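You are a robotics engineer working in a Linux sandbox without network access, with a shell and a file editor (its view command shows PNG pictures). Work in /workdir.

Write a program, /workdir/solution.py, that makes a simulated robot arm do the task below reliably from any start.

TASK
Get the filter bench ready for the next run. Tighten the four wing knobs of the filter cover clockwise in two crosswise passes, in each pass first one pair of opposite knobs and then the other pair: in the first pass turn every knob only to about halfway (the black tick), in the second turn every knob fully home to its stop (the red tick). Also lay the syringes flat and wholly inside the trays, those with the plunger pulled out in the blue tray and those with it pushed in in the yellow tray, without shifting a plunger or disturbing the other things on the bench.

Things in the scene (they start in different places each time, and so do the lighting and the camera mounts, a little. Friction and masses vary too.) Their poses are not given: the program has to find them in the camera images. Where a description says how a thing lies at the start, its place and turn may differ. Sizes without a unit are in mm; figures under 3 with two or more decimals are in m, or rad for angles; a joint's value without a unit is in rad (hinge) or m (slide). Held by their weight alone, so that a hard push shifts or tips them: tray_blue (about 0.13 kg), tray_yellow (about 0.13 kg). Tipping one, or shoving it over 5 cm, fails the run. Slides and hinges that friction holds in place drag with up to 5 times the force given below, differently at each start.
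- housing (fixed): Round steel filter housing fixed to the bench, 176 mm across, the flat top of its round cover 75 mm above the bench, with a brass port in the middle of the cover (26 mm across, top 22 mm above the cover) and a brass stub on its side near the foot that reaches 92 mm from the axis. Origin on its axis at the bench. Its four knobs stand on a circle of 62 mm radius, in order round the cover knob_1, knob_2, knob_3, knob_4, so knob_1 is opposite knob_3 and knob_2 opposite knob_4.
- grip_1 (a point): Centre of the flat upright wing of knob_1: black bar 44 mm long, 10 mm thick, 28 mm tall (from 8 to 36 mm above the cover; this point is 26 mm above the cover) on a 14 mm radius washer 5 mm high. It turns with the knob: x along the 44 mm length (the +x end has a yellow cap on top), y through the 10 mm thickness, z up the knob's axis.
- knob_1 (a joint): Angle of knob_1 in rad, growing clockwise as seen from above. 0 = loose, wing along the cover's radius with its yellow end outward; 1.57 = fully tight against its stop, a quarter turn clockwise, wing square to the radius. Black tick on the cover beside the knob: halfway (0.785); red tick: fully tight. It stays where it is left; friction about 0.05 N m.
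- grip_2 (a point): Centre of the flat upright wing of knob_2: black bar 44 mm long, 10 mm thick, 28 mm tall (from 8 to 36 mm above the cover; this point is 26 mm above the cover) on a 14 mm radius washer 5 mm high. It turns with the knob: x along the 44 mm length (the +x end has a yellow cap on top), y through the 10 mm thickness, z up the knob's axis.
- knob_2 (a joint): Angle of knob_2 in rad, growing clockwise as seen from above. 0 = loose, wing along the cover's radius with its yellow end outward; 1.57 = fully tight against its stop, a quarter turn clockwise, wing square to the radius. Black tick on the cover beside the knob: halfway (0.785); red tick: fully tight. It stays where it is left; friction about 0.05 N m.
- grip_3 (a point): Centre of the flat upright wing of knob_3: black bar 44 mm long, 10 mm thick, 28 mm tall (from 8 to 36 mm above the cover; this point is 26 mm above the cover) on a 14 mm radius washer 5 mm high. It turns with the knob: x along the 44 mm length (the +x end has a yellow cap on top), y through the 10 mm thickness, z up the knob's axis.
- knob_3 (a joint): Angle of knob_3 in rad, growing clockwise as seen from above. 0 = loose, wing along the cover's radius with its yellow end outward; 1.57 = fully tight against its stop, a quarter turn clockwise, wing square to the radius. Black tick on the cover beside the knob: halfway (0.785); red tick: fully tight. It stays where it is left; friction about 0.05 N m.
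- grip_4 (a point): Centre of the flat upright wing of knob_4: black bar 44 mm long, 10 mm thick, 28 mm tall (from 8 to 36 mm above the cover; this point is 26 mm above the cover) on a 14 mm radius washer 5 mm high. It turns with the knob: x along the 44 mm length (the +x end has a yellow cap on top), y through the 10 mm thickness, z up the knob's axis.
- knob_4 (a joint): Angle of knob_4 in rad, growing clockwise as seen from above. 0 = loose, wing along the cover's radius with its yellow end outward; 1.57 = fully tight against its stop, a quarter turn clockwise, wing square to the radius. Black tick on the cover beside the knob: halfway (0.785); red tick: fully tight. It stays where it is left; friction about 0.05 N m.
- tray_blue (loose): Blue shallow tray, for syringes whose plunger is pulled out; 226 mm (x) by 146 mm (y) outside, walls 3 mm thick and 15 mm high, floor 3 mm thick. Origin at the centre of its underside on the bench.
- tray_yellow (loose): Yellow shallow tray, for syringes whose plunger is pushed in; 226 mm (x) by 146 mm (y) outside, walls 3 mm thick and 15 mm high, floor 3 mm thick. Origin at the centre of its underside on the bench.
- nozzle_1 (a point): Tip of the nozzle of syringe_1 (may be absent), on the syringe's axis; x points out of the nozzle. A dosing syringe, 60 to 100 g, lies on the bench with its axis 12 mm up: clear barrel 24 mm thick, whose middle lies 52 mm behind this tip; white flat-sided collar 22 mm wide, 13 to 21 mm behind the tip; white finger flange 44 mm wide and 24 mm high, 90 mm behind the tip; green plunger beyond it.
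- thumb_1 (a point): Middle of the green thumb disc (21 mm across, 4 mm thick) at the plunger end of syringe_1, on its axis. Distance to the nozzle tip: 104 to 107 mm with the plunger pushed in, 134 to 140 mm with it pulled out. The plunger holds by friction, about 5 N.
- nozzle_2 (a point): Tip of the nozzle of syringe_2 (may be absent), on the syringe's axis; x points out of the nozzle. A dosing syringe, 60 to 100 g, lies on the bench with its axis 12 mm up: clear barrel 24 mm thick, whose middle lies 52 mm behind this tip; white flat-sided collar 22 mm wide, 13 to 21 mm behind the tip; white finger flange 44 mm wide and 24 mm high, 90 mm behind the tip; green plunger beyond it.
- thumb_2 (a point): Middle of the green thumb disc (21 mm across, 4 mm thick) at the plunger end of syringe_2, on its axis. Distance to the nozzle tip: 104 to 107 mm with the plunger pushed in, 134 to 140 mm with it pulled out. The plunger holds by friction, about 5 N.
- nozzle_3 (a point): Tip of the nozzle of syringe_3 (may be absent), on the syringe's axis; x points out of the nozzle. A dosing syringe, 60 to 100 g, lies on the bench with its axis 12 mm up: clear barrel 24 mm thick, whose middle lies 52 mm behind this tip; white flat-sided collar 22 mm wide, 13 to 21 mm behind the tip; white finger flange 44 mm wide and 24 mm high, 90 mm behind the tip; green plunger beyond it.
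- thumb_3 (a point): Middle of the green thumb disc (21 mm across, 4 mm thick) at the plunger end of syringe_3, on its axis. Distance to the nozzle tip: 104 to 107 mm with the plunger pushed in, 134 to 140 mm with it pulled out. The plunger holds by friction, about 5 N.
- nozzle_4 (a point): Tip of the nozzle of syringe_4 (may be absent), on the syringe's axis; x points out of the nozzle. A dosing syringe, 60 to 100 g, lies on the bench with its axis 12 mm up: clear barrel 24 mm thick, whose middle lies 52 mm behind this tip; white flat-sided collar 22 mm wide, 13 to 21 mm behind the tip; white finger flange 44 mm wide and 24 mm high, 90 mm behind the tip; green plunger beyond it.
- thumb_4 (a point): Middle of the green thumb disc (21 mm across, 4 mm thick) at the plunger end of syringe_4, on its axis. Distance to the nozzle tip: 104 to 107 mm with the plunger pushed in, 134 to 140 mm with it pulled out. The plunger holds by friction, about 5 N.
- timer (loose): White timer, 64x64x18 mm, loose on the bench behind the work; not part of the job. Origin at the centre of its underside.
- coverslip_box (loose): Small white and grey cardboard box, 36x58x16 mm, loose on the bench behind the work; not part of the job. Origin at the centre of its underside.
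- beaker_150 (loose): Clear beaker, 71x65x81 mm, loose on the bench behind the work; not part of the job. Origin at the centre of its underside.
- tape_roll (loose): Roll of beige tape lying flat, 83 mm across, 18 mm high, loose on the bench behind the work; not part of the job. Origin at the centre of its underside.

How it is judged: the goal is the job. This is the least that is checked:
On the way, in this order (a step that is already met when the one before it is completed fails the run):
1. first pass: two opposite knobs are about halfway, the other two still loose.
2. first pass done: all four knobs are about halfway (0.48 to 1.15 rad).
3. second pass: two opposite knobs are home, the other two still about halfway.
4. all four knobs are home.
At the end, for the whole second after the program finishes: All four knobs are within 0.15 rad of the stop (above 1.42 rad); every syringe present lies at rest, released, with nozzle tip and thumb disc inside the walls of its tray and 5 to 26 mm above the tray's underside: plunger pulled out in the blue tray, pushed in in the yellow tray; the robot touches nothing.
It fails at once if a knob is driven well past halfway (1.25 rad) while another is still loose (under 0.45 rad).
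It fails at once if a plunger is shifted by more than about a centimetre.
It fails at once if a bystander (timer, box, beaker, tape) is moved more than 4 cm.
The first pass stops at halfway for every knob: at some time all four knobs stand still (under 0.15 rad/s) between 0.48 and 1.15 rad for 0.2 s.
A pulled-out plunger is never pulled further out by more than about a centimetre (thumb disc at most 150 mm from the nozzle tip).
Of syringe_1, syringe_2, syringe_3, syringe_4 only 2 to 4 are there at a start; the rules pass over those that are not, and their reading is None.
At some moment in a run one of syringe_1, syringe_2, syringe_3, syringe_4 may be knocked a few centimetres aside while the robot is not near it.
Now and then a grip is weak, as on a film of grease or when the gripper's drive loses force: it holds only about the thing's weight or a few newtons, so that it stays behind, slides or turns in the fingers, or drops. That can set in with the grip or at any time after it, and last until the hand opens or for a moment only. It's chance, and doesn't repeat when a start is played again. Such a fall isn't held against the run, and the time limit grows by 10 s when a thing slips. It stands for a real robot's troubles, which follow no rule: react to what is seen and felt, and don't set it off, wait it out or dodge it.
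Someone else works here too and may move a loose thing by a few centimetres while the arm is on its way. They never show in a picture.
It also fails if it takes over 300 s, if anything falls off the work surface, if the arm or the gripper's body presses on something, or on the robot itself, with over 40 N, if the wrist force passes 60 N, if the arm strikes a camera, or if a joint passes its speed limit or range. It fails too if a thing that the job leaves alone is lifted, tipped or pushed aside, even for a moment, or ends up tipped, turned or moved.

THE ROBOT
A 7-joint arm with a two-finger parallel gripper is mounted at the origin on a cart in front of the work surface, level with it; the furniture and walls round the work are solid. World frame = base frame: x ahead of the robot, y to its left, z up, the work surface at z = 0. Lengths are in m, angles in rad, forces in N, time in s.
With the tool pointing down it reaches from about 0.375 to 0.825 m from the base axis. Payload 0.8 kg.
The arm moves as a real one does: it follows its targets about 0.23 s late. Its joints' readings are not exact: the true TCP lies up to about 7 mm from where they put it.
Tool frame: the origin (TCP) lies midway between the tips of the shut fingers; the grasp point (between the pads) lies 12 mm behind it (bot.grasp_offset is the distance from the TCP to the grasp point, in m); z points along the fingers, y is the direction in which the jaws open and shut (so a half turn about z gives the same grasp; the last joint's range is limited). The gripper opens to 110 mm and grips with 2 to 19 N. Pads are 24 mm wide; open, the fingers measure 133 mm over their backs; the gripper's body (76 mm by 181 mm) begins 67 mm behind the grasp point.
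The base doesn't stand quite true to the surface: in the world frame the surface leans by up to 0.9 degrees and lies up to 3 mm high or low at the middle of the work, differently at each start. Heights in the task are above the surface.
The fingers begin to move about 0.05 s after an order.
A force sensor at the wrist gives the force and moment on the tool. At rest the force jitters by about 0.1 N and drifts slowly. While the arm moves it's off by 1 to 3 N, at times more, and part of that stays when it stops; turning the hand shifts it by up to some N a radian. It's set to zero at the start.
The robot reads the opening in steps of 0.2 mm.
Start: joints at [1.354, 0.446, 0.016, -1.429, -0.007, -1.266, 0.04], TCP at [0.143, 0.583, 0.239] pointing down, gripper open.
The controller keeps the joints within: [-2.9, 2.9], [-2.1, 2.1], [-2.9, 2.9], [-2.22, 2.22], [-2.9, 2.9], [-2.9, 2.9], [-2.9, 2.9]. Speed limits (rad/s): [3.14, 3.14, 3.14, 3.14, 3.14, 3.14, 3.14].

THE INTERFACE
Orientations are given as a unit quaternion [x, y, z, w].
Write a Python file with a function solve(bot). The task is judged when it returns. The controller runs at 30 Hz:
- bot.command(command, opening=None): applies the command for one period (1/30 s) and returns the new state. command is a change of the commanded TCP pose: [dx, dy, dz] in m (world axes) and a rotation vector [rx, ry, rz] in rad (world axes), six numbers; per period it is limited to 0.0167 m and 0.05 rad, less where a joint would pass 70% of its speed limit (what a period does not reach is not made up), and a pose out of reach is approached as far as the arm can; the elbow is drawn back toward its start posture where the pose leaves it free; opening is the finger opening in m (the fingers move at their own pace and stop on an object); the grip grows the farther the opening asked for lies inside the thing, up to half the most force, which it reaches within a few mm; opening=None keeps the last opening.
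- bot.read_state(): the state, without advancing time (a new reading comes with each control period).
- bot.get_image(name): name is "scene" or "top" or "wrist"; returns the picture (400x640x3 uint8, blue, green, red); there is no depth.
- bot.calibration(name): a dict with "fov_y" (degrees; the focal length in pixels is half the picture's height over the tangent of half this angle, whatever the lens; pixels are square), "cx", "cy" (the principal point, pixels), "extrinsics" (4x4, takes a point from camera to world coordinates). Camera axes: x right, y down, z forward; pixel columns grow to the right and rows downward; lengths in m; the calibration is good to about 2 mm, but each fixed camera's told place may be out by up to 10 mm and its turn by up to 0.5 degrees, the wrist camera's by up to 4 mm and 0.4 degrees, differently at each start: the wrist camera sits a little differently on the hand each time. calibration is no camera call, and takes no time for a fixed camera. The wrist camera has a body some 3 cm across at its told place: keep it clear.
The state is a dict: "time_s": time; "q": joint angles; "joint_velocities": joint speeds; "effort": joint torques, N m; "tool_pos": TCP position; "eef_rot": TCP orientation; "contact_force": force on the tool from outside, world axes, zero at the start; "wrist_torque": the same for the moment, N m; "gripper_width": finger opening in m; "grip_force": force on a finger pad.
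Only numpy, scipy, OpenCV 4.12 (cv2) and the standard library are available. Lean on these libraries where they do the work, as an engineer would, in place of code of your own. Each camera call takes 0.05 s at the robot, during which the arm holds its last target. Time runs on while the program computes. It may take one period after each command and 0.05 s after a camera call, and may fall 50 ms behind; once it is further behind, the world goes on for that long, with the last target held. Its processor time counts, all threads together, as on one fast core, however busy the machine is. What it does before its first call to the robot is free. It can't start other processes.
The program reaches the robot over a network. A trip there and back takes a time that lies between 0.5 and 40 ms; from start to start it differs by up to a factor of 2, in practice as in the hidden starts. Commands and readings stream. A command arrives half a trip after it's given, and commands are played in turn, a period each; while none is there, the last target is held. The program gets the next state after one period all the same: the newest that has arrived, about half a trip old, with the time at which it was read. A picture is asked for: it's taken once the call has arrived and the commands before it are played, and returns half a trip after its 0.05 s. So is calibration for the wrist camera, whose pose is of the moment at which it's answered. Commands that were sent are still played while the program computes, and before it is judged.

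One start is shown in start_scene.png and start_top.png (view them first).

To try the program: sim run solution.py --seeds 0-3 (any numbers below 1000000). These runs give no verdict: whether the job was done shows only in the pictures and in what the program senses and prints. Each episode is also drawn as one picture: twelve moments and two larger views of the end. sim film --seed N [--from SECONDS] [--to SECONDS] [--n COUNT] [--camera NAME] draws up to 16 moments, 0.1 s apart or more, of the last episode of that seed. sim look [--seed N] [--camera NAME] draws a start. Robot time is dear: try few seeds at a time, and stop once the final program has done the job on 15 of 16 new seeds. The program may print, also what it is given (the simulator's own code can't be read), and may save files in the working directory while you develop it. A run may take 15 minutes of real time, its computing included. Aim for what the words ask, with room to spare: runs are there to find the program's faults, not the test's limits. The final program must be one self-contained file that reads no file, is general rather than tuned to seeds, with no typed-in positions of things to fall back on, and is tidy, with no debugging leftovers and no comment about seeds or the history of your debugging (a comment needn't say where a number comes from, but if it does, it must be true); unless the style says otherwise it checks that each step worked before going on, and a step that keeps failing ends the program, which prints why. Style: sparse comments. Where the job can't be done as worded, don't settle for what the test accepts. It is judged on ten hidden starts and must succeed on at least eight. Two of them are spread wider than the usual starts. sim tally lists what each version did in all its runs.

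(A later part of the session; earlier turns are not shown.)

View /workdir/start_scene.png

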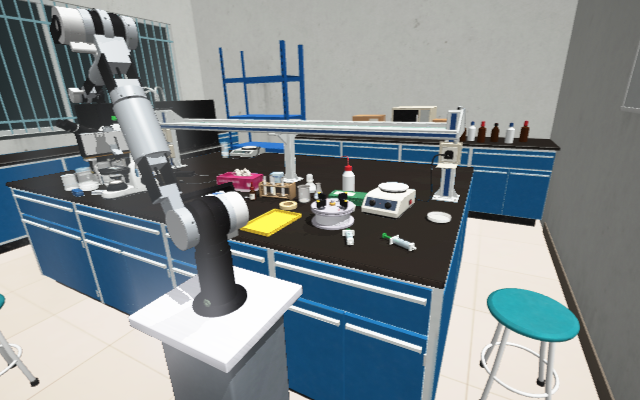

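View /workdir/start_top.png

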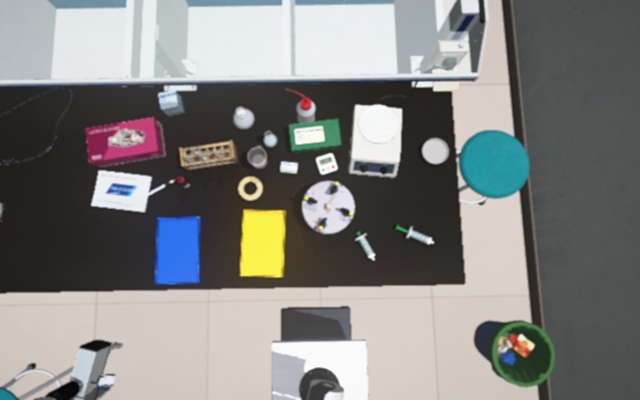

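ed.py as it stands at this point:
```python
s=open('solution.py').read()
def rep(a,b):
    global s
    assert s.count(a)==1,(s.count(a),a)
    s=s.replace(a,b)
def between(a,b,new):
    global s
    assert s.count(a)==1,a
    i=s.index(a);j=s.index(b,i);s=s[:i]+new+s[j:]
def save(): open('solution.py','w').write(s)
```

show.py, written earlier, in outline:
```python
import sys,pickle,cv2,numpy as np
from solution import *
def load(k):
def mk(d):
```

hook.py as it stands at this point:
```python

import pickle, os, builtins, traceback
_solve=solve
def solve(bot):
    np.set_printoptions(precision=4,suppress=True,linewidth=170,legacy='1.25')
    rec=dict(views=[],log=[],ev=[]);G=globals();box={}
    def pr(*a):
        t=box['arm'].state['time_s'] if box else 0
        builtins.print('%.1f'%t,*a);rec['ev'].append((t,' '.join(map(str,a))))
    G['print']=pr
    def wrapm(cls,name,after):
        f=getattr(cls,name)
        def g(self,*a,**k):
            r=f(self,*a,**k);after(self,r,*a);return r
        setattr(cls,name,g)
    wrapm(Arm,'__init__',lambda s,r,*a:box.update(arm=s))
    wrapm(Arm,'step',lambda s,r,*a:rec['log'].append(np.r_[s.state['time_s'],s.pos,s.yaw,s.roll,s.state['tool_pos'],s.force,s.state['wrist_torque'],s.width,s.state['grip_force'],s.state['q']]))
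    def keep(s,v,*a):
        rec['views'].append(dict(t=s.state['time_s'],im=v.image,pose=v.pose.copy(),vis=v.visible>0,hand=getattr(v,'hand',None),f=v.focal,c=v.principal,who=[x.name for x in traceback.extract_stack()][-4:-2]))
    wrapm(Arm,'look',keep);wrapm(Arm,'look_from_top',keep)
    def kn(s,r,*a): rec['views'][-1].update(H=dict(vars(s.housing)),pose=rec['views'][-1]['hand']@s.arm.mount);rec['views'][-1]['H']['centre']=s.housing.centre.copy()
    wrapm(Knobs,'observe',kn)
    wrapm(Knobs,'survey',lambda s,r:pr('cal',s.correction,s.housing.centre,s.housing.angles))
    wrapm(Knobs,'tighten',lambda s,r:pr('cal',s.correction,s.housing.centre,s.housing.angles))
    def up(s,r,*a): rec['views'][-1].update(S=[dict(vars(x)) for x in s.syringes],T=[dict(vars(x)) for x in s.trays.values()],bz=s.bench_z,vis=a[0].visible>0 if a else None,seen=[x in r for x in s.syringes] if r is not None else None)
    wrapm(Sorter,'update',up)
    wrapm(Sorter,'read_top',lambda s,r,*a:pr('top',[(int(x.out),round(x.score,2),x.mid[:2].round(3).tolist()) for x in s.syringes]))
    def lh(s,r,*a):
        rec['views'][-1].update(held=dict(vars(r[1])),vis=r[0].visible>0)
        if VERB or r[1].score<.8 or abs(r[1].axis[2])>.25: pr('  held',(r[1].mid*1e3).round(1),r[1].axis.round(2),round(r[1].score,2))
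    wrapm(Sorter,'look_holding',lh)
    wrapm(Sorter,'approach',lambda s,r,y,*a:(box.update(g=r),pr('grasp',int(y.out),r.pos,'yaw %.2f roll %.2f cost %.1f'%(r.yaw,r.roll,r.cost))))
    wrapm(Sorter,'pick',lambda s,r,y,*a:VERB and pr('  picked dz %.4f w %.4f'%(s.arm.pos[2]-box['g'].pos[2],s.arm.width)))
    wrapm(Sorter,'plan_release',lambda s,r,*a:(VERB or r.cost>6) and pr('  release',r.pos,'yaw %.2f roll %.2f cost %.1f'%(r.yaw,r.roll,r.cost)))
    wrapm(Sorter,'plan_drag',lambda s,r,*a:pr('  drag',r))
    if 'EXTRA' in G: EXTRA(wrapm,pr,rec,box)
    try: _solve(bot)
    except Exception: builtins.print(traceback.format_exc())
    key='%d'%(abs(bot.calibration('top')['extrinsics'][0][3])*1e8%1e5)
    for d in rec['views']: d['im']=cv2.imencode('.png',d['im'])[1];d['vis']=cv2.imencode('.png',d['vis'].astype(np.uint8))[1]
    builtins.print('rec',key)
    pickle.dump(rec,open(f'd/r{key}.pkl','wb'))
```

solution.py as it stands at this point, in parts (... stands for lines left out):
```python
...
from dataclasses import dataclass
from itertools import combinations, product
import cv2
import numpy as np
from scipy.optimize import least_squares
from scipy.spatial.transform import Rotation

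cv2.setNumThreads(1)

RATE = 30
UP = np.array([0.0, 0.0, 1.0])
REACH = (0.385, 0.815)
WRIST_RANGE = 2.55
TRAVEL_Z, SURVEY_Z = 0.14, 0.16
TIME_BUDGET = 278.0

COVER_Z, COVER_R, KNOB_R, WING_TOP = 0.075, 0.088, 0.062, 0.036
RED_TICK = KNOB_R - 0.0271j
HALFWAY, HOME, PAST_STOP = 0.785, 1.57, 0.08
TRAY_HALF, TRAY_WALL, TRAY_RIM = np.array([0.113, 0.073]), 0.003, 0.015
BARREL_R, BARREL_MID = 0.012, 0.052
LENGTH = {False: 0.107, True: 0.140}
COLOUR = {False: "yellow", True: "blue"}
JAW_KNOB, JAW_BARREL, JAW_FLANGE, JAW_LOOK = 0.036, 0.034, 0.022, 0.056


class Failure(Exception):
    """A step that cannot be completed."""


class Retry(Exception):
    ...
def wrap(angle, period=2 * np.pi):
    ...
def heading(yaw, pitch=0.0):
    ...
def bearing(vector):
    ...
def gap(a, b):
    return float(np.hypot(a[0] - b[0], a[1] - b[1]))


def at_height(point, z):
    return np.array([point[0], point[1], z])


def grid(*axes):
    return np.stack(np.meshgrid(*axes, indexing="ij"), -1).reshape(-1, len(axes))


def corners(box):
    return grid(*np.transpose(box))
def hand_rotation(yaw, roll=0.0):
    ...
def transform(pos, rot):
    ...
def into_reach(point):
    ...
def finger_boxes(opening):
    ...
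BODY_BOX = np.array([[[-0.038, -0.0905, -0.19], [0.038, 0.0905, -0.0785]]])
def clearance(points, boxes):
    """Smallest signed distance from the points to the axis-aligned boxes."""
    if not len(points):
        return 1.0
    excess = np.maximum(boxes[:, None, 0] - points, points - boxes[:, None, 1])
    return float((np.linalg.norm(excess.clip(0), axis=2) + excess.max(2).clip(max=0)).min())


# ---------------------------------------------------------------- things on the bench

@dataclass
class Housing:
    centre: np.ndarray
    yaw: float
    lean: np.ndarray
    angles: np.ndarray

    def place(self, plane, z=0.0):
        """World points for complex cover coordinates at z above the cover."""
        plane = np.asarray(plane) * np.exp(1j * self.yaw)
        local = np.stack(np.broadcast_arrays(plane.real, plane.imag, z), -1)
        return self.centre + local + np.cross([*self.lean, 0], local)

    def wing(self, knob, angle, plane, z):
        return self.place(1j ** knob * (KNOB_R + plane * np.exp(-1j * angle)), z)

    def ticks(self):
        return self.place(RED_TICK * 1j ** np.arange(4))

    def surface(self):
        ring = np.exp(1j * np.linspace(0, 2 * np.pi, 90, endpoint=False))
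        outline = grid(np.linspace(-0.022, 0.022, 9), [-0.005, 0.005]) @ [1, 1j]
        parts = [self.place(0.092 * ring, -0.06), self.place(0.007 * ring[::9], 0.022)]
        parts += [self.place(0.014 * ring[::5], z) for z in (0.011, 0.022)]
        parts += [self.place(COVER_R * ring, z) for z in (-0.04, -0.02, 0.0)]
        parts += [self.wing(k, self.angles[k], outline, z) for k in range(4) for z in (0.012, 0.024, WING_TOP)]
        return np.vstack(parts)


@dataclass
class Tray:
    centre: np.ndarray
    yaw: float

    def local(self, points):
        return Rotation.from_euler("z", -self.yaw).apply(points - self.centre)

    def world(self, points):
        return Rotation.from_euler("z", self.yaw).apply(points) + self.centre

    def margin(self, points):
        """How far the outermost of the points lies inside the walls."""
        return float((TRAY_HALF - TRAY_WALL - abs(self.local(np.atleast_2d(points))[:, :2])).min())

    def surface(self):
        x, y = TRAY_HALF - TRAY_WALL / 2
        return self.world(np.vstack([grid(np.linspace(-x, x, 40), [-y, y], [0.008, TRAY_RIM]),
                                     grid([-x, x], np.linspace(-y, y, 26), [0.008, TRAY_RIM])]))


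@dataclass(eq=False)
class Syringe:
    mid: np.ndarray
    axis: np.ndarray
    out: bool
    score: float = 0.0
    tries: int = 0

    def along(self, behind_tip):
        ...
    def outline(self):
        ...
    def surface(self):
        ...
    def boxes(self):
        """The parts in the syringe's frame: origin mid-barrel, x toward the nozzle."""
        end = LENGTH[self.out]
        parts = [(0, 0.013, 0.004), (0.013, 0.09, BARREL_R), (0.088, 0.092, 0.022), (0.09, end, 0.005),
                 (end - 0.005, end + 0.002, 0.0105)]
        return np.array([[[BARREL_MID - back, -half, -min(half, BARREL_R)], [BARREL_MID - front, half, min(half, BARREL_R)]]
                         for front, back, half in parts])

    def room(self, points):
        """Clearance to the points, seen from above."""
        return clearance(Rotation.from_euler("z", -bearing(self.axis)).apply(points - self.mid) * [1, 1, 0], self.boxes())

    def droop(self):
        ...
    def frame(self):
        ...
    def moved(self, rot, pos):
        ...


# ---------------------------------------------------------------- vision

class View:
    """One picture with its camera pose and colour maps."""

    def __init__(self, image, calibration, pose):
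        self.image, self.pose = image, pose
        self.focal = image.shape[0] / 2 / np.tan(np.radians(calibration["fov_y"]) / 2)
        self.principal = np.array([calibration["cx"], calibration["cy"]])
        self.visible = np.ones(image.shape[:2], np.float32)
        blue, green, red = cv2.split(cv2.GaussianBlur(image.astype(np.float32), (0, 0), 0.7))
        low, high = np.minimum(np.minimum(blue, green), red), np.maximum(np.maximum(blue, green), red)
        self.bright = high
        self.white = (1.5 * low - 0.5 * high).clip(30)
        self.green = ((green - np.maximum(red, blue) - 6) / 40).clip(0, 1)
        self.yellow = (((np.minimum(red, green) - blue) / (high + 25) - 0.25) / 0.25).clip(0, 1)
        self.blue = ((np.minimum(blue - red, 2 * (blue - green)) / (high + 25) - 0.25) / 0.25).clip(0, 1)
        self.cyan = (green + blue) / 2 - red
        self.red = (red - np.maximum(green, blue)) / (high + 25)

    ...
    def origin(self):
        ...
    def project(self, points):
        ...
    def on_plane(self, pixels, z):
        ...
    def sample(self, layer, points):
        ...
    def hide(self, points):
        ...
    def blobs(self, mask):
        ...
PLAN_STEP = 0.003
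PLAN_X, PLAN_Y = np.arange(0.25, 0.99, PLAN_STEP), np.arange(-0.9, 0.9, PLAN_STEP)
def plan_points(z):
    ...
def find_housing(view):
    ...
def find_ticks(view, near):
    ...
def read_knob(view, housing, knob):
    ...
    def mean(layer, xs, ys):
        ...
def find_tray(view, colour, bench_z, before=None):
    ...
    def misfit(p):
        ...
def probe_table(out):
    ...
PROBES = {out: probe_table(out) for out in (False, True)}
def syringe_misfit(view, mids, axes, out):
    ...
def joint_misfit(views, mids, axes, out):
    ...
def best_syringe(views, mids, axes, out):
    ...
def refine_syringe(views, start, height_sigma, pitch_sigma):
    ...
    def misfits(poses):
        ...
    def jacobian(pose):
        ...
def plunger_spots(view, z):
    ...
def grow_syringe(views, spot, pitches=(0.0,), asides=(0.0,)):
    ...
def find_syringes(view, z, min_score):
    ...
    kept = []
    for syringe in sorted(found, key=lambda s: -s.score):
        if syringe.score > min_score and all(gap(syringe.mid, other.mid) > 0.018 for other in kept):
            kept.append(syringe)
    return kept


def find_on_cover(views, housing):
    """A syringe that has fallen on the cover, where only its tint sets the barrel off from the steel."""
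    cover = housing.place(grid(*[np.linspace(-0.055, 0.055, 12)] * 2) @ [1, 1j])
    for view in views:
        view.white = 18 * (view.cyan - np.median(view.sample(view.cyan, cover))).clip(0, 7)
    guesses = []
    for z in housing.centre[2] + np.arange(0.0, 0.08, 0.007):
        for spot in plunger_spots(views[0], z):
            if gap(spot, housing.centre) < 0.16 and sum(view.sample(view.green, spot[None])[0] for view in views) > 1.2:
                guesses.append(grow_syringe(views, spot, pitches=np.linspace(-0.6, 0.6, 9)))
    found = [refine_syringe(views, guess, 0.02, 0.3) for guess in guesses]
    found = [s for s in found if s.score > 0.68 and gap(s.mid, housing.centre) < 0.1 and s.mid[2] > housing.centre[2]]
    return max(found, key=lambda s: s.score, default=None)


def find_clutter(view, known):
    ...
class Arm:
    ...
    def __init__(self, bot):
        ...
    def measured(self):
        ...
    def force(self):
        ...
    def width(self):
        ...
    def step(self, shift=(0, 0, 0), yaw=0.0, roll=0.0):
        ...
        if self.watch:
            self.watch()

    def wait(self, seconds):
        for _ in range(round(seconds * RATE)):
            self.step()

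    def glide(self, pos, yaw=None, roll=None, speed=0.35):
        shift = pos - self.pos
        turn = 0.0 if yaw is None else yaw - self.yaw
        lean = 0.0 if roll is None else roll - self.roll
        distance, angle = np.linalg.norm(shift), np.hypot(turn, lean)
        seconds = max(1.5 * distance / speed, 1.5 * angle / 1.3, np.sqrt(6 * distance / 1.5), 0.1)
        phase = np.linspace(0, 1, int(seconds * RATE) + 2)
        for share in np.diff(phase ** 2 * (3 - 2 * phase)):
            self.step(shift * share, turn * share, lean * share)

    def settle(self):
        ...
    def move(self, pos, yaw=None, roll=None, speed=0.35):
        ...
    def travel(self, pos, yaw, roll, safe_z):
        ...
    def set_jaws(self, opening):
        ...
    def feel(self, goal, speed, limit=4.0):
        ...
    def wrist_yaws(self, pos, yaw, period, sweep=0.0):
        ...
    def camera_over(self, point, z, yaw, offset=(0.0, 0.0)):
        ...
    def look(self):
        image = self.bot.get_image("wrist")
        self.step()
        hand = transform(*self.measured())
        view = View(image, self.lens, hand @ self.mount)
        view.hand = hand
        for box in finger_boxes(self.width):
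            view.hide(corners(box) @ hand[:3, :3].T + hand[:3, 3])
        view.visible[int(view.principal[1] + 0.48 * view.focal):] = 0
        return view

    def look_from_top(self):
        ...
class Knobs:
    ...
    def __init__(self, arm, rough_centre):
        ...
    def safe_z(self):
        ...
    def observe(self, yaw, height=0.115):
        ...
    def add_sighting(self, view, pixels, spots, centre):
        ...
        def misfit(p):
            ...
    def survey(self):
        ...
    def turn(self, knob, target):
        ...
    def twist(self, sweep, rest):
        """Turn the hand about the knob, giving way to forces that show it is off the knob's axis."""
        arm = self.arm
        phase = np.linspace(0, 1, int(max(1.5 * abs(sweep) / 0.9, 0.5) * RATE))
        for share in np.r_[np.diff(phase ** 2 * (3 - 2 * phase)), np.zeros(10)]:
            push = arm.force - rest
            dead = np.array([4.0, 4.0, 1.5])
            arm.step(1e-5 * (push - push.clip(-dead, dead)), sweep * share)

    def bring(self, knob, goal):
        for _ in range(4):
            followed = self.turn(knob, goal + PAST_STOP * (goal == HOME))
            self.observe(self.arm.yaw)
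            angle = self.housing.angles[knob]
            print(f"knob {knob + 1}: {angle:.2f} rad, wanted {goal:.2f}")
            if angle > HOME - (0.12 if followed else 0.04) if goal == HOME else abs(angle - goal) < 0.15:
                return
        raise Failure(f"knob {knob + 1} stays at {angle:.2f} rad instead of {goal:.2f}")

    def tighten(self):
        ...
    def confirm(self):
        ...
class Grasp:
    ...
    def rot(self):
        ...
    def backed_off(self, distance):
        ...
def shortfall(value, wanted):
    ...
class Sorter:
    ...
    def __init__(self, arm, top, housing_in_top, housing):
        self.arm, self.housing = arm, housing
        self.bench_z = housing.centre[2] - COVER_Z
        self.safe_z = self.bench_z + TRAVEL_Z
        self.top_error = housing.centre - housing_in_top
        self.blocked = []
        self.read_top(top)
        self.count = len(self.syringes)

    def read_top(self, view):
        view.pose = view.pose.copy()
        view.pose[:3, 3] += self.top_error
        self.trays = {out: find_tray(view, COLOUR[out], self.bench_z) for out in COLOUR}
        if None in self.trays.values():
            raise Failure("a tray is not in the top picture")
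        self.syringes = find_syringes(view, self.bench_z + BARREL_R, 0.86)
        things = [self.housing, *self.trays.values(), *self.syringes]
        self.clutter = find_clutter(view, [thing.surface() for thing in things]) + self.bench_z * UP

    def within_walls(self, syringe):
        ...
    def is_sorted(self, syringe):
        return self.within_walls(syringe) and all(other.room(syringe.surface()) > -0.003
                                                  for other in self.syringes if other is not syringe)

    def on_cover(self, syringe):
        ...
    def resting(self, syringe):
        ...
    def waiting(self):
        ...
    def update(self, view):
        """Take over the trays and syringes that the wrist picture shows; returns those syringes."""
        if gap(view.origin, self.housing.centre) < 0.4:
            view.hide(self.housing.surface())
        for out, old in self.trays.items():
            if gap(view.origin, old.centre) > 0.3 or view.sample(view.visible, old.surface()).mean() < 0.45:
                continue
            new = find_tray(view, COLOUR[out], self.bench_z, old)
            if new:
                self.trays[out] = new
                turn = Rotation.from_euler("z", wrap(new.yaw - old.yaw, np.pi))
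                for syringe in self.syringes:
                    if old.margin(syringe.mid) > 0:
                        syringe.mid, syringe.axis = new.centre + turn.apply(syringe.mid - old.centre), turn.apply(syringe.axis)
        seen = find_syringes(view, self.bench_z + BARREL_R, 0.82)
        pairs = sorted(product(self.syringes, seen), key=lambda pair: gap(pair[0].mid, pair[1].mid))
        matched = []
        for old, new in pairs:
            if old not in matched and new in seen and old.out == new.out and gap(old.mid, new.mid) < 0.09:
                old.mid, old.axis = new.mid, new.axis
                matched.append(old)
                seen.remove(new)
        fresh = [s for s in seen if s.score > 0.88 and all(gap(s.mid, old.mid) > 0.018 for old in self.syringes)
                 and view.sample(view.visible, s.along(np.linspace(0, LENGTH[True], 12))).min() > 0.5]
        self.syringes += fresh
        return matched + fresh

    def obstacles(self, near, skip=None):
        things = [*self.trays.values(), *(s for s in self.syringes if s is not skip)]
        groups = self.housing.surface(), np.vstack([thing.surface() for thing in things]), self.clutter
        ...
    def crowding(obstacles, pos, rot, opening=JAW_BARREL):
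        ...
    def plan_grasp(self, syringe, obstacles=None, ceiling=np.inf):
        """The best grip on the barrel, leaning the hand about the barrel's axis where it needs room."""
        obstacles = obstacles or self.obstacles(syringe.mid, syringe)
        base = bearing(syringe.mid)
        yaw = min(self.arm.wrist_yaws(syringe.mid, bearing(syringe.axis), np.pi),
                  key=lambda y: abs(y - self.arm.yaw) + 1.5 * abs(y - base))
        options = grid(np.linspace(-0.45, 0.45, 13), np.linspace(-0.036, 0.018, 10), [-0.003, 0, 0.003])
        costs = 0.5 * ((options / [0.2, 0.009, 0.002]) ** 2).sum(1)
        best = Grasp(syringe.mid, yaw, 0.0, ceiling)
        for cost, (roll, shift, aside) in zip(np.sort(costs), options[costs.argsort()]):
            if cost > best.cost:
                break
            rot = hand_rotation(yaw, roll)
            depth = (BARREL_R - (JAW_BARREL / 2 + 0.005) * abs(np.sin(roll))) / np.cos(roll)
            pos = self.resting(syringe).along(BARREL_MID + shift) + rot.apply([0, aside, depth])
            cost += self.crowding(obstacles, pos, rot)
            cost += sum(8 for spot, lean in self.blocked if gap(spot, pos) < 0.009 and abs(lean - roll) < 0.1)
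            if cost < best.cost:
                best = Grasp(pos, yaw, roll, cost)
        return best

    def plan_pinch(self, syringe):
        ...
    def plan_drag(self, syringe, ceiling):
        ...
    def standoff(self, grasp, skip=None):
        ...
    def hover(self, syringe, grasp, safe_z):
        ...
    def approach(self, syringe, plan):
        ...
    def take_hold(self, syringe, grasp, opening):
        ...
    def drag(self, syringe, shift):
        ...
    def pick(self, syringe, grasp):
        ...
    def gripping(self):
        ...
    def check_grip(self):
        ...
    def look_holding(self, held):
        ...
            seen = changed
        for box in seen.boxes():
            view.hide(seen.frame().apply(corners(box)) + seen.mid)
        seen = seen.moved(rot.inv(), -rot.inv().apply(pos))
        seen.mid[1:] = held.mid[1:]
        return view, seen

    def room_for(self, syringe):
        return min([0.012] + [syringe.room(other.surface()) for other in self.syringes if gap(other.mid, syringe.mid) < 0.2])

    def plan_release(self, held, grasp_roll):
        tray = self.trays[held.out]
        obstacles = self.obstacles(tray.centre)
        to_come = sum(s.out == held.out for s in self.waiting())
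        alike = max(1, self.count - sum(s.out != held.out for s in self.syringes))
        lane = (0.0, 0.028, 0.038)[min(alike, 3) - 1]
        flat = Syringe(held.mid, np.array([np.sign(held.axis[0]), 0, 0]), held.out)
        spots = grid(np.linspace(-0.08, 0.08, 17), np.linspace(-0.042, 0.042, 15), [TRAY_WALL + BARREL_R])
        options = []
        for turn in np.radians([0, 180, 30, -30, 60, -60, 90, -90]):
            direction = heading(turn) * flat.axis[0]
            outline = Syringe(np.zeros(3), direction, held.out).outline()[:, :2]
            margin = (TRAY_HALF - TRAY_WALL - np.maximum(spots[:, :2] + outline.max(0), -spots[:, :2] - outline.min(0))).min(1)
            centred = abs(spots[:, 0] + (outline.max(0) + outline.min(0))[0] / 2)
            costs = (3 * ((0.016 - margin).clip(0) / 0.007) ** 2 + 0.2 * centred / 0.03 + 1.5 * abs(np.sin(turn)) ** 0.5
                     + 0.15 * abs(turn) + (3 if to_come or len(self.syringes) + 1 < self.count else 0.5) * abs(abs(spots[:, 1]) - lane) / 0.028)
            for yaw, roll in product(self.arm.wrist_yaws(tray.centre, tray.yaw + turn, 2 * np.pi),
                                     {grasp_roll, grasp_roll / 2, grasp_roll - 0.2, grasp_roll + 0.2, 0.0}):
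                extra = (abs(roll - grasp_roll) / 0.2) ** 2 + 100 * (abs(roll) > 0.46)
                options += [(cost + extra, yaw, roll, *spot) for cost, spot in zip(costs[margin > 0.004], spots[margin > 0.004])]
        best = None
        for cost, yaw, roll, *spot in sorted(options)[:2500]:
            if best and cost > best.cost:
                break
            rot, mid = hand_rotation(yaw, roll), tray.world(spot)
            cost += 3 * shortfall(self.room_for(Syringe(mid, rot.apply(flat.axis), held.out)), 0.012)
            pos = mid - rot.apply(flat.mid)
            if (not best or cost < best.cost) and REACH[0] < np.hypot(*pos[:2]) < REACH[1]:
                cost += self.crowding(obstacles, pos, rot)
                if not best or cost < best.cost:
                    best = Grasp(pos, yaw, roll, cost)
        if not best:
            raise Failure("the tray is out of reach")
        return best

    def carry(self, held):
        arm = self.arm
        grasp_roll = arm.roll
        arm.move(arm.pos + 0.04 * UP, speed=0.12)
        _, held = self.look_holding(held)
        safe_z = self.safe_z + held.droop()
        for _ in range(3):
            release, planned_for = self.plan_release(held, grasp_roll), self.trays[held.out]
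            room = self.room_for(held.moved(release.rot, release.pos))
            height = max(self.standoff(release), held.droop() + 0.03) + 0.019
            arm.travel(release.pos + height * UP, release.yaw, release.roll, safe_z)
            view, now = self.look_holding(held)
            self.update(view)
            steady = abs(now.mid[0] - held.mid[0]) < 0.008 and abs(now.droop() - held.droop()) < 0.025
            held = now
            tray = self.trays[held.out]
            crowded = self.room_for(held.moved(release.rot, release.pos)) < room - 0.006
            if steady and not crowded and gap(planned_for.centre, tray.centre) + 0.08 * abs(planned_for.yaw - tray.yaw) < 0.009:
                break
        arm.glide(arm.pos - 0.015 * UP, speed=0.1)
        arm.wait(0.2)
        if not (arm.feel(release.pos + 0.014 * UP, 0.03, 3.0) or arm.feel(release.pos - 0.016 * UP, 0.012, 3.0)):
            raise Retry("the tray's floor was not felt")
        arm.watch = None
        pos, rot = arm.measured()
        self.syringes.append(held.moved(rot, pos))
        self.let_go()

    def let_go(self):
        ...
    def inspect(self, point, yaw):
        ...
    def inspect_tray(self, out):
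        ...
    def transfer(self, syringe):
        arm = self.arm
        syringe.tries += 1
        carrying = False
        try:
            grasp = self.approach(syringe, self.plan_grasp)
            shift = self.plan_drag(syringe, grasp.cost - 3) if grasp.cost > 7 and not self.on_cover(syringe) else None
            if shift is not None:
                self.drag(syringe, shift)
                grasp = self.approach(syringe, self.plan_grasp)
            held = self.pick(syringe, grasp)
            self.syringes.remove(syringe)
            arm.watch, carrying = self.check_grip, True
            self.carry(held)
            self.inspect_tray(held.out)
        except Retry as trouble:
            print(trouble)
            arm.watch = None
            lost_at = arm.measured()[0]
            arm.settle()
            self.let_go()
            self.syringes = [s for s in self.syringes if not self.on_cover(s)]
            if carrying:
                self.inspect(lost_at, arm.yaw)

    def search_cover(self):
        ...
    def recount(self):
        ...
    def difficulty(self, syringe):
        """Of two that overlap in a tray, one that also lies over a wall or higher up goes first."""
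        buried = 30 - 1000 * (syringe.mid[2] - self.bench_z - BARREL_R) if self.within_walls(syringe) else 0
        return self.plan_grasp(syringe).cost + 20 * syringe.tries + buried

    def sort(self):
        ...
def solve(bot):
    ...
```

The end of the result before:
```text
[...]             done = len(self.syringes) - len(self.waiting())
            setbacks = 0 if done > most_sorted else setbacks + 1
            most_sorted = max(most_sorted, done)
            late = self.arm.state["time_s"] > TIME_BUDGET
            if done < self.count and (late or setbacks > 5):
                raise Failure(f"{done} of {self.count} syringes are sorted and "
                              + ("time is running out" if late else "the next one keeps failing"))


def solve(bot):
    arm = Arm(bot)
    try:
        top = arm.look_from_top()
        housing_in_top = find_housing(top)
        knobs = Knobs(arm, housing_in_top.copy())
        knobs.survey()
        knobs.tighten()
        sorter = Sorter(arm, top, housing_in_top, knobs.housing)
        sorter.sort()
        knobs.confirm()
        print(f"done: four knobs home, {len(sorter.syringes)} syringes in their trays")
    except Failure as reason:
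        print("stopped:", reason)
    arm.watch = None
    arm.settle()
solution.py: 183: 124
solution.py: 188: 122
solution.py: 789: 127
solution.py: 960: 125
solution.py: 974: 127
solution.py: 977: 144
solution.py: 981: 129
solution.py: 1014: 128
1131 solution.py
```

```bash
cd /workdir; python3 - <<'E'
from ed import *
rep('''        phase = np.linspace(0, 1, int(seconds * RATE) + 2)
        for share in np.diff(phase ** 2 * (3 - 2 * phase)):
            self.step(shift * share, turn * share, lean * share)
''','''        done = ease(seconds)
        path = self.pos + np.outer(done, shift)
        radii = np.hypot(path[:, 0], path[:, 1])
        bow = min(radii[0], radii[-1], KEEP_OUT_R) - radii.min()
        path[:, :2] *= (1 + max(bow, 0.0) * np.sin(np.pi * done) / radii)[:, None]
        for piece, share in zip(np.diff(path, axis=0), np.diff(done)):
            self.step(piece, turn * share, lean * share)
''')
rep('''    def glide(self, pos, yaw=None, roll=None, speed=0.35):
''','''    def glide(self, pos, yaw=None, roll=None, speed=0.35):
        """A straight move, bowed outward where it would pass close to the base and the bench's front edge."""
''')
rep("REACH = (0.385, 0.815)\n","REACH = (0.385, 0.815)\nKEEP_OUT_R = 0.49\n")
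rep('''def grid(*axes):''','''def ease(seconds):
    """Share of a smooth move that is done after each control period."""
    phase = np.linspace(0, 1, int(seconds * RATE) + 2)
    return phase ** 2 * (3 - 2 * phase)


def grid(*axes):''')
rep('''        phase = np.linspace(0, 1, int(max(1.5 * abs(sweep) / 0.9, 0.5) * RATE))
        for share in np.r_[np.diff(phase ** 2 * (3 - 2 * phase)), np.zeros(10)]:
            push = arm.force - rest
            dead = np.array([4.0, 4.0, 1.5])
''','''        dead = np.array([4.0, 4.0, 1.5])
        for share in np.r_[np.diff(ease(max(1.5 * abs(sweep) / 0.9, 0.5))), np.zeros(10)]:
            push = arm.force - rest
''')
rep('''    def __init__(self, image, calibration, pose):
        self.image, self.pose = image, pose
''','''    def __init__(self, image, calibration, pose, hand=None):
        self.image, self.pose, self.hand = image, pose, hand
''')
rep('''hand @ self.mount)
        view.hand = hand
''','''hand @ self.mount, hand)
''')
rep('''            if angle > HOME - (0.12 if followed else 0.04) if goal == HOME else abs(angle - goal) < 0.15:
                return
''','''            if goal == HOME and angle > HOME - (0.12 if followed else 0.04):
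                return
            if goal == HALFWAY and abs(angle - goal) < 0.15:
                return
''')
rep('''        self.blocked = []
''','''        self.blocked = []
        self.trays = dict.fromkeys(COLOUR)
''')
rep("{out: find_tray(view, COLOUR[out], self.bench_z) for out in COLOUR}","{out: find_tray(view, COLOUR[out], self.bench_z) or self.trays[out] for out in COLOUR}")
rep("    tries: int = 0\n","    tries: int = 0\n    on_edge: bool = False\n")
rep('''def find_on_cover''','''def stands_on_edge(view, syringe):
    """Whether the flange stands on its narrow edge, so that no wings show; None if this view cannot tell."""
    side = np.cross(syringe.axis, syringe.mid - view.origin)
    side /= np.linalg.norm(side)
    wings, flanks = (syringe.along(behind) + np.multiply.outer([-0.019, 0.019], side)[:, None]
                     for behind in (np.linspace(0.083, 0.097, 15), np.linspace(0.03, 0.07, 5)))
    ground = np.median(view.sample(view.white, flanks))
    contrast = np.median(view.sample(view.white, syringe.along(np.linspace(0.03, 0.08, 9)))) - ground
    if abs(side[2]) > 0.22 or view.sample(view.visible, wings).min() < 0.5 or contrast < 40:
        return None
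    return bool(view.sample(view.white, wings).max() - ground < 0.25 * contrast)


def find_on_cover''')
rep('''        return self.within_walls(syringe) and all(other.room(syringe.surface()) > -0.003
                                                  for other in self.syringes if other is not syringe)
''','''        apart = all(other.room(syringe.surface()) > -0.003 for other in self.syringes if other is not syringe)
        return apart and self.within_walls(syringe) and not syringe.on_edge
''')
rep('''        self.syringes += fresh
''','''        self.syringes += fresh
        for syringe in matched + fresh:
            verdict = stands_on_edge(view, syringe)
            if verdict is not None:
                syringe.on_edge = verdict
''')
rep('''                        syringe.mid, syringe.axis = new.centre + turn.apply(syringe.mid - old.centre), turn.apply(syringe.axis)
''','''                        syringe.mid = new.centre + turn.apply(syringe.mid - old.centre)
                        syringe.axis = turn.apply(syringe.axis)
''')
rep('''        costs = 0.5 * ((options / [0.2, 0.009, 0.002]) ** 2).sum(1)
''','''        wanted = [TOPPLE_ROLL * syringe.on_edge, 0, 0]
        costs = 0.5 * (((abs(options) - wanted) / [0.2, 0.009, 0.002]) ** 2).sum(1)
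''')
rep("JAW_KNOB, JAW_BARREL","TOPPLE_ROLL = 0.37\nJAW_KNOB, JAW_BARREL") if s.count("JAW_KNOB, JAW_BARREL")==1 else 1/0
rep('''    def carry(self, held):
        arm = self.arm
        grasp_roll = arm.roll
''','''    def carry(self, held, topple):
        """Lay the syringe down at the lean it was gripped with, or at the opposite lean to topple it flat."""
        arm = self.arm
        lean = np.copysign(0.44, -arm.roll) if topple else arm.roll
''')
rep("self.plan_release(held, grasp_roll), self.trays","self.plan_release(held, lean), self.trays")
rep("self.carry(held)","self.carry(held, syringe.on_edge)")
between("    def room_for","    def carry",'''    def room_for(self, syringe):
        neighbours = [other for other in self.syringes if gap(other.mid, syringe.mid) < 0.2]
        return min([0.012] + [syringe.room(other.surface()) for other in neighbours])

    def release_options(self, flat, lean):
        """Rows of cost, hand yaw, hand roll and mid-barrel place in the tray, leaving lanes for the rest."""
        tray = self.trays[flat.out]
        alike = max(1, self.count - sum(s.out != flat.out for s in self.syringes))
        lane = (0.0, 0.028, 0.038)[min(alike, 3) - 1]
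        last = alike == 1 + sum(s.out == flat.out and self.is_sorted(s) for s in self.syringes)
        spots = grid(np.linspace(-0.08, 0.08, 17), np.linspace(-0.042, 0.042, 15), [TRAY_WALL + BARREL_R])
        rolls = {roll for roll in (lean, lean / 2, lean - 0.2, lean + 0.2, 0.0) if abs(roll) < 0.46}
        options = []
        for turn in np.radians([0, 180, 30, -30, 60, -60, 90, -90]):
            outline = Syringe(np.zeros(3), heading(turn) * flat.axis[0], flat.out).outline()
            low, high = (spots + outline.min(0))[:, :2], (spots + outline.max(0))[:, :2]
            margin = (TRAY_HALF - TRAY_WALL - np.maximum(high, -low)).min(1)
            costs = (3 * ((0.016 - margin).clip(0) / 0.007) ** 2 + abs(low + high)[:, 0] / 0.3
                     + (0.5 if last else 3) * abs(abs(spots[:, 1]) - lane) / 0.028
                     + 1.5 * abs(np.sin(turn)) ** 0.5 + 0.15 * abs(turn))
            fits = margin > 0.004
            for yaw, roll in product(self.arm.wrist_yaws(tray.centre, tray.yaw + turn, 2 * np.pi), rolls):
                extra = ((roll - lean) / 0.2) ** 2
                options += [(cost + extra, yaw, roll, *spot) for cost, spot in zip(costs[fits], spots[fits])]
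        return sorted(options)

    def plan_release(self, held, lean):
        tray = self.trays[held.out]
        obstacles = self.obstacles(tray.centre)
        flat = Syringe(held.mid, np.array([np.sign(held.axis[0]), 0, 0]), held.out)
        best = Grasp(tray.centre, 0.0, 0.0, np.inf)
        for cost, yaw, roll, *spot in self.release_options(flat, lean)[:2500]:
            if cost > best.cost:
                break
            rot = hand_rotation(yaw, roll)
            pos = tray.world(spot) - rot.apply(flat.mid)
            cost += 3 * shortfall(self.room_for(flat.moved(rot, pos)), 0.012)
            if cost < best.cost and REACH[0] < np.hypot(*pos[:2]) < REACH[1]:
                cost += self.crowding(obstacles, pos, rot)
                if cost < best.cost:
                    best = Grasp(pos, yaw, roll, cost)
        if best.cost == np.inf:
            raise Failure(f"no place in the {COLOUR[held.out]} tray can be reached")
        return best

''')
rep('''            if steady and not crowded and gap(planned_for.centre, tray.centre) + 0.08 * abs(planned_for.yaw - tray.yaw) < 0.009:
''','''            tray_shift = gap(planned_for.centre, tray.centre) + 0.08 * abs(planned_for.yaw - tray.yaw)
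            if steady and not crowded and tray_shift < 0.009:
''')
rep('''        return np.array([[[BARREL_MID - back, -half, -min(half, BARREL_R)], [BARREL_MID - front, half, min(half, BARREL_R)]]
                         for front, back, half in parts])
''','''        return np.array([[[BARREL_MID - back, -half, -min(half, BARREL_R)],
                          [BARREL_MID - front, half, min(half, BARREL_R)]] for front, back, half in parts])
''')
rep('''        return clearance(Rotation.from_euler("z", -bearing(self.axis)).apply(points - self.mid) * [1, 1, 0], self.boxes())
''','''        local = Rotation.from_euler("z", -bearing(self.axis)).apply(points - self.mid)
        return clearance(local * [1, 1, 0], self.boxes())
''')
rep('''        return self.plan_grasp(syringe).cost + 20''','''        return self.plan_grasp(syringe).cost + 20''')
rep("self.image, self.pose, self.hand = image, pose, hand","self.pose, self.hand = pose, hand")
save()
E
awk 'length>120{print FNR": "length}' solution.py
python3 - <<'E'
s=open('/workdir/hook.py').read()
s=s.replace("im=v.image,","im=box['im'],").replace("    wrapm(Arm,'__init__'","    wrapm(View,'__init__',lambda s,r,*a:box.update(im=a[0]))\n    wrapm(Arm,'__init__'").replace("s.state['time_s'] if box else","s.state['time_s'] if 'arm' in box else").replace("box['arm'].state['time_s'] if box else","box['arm'].state['time_s'] if 'arm' in box else")
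open('/workdir/hook.py','w').write(s)
E
cat > t5.py <<'E'
from show import *
import glob,collections
C=collections.Counter();crops=[]
for f in glob.glob('d/r*.pkl'):
    r=load(f[3:-4])
    for d in r['views']:
        if 'S' not in d: continue
        v=mk(d)
        for s in find_syringes(v,d['bz']+.012,.82):
            e=stands_on_edge(v,s);C[e]+=1
            if e:
                u=v.project(s.mid).astype(int);crops.append(cv2.getRectSubPix(d['im'],(200,200),(float(u[0]),float(u[1]))));print(f,round(d['t'],1))
    L=np.array(r['log']);vz=np.r_[0,np.diff(L[:,3])];slow=(vz<-3e-4)&(vz>-1.25e-3)&(abs(vz-np.roll(vz,1))<1e-7)&(abs(vz-np.roll(vz,-8))<1e-7)
    rest=L[0,11];ex=[]
    for i in range(1,len(L)):
        if not slow[i-1]: rest=L[i-1,11]
        if slow[i]: ex.append(L[i,11]-rest);rest+=.03*(L[i,11]-rest)
    print(f,len(ex),np.sort(ex)[-4:].round(1))
print(C)
if crops: cv2.imwrite('m.png',np.hstack(crops[:10]))
E
python3 t5.py
```

View /workdir/m.png

```text
d/r52658.pkl 318 [0.8 0.8 0.9 1. ]
d/r2966.pkl 121.1
d/r2966.pkl 150.7
d/r2966.pkl 168.9
d/r2966.pkl 172.4
d/r2966.pkl 189.2
d/r2966.pkl 198.8
d/r2966.pkl 216.3
d/r2966.pkl 222.7
d/r2966.pkl 225.4
d/r2966.pkl 790 [0.9 1.  1.  1. ]
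d/r96833.pkl 528 [1. 1. 1. 1.]
d/r21131.pkl 392 [0.8 1.  1.  1.1]
d/r1137.pkl 452 [1.1 1.1 1.2 1.4]
d/r24221.pkl 336 [0.7 0.8 0.8 0.8]
Counter({None: 139, False: 95, True: 9})
```

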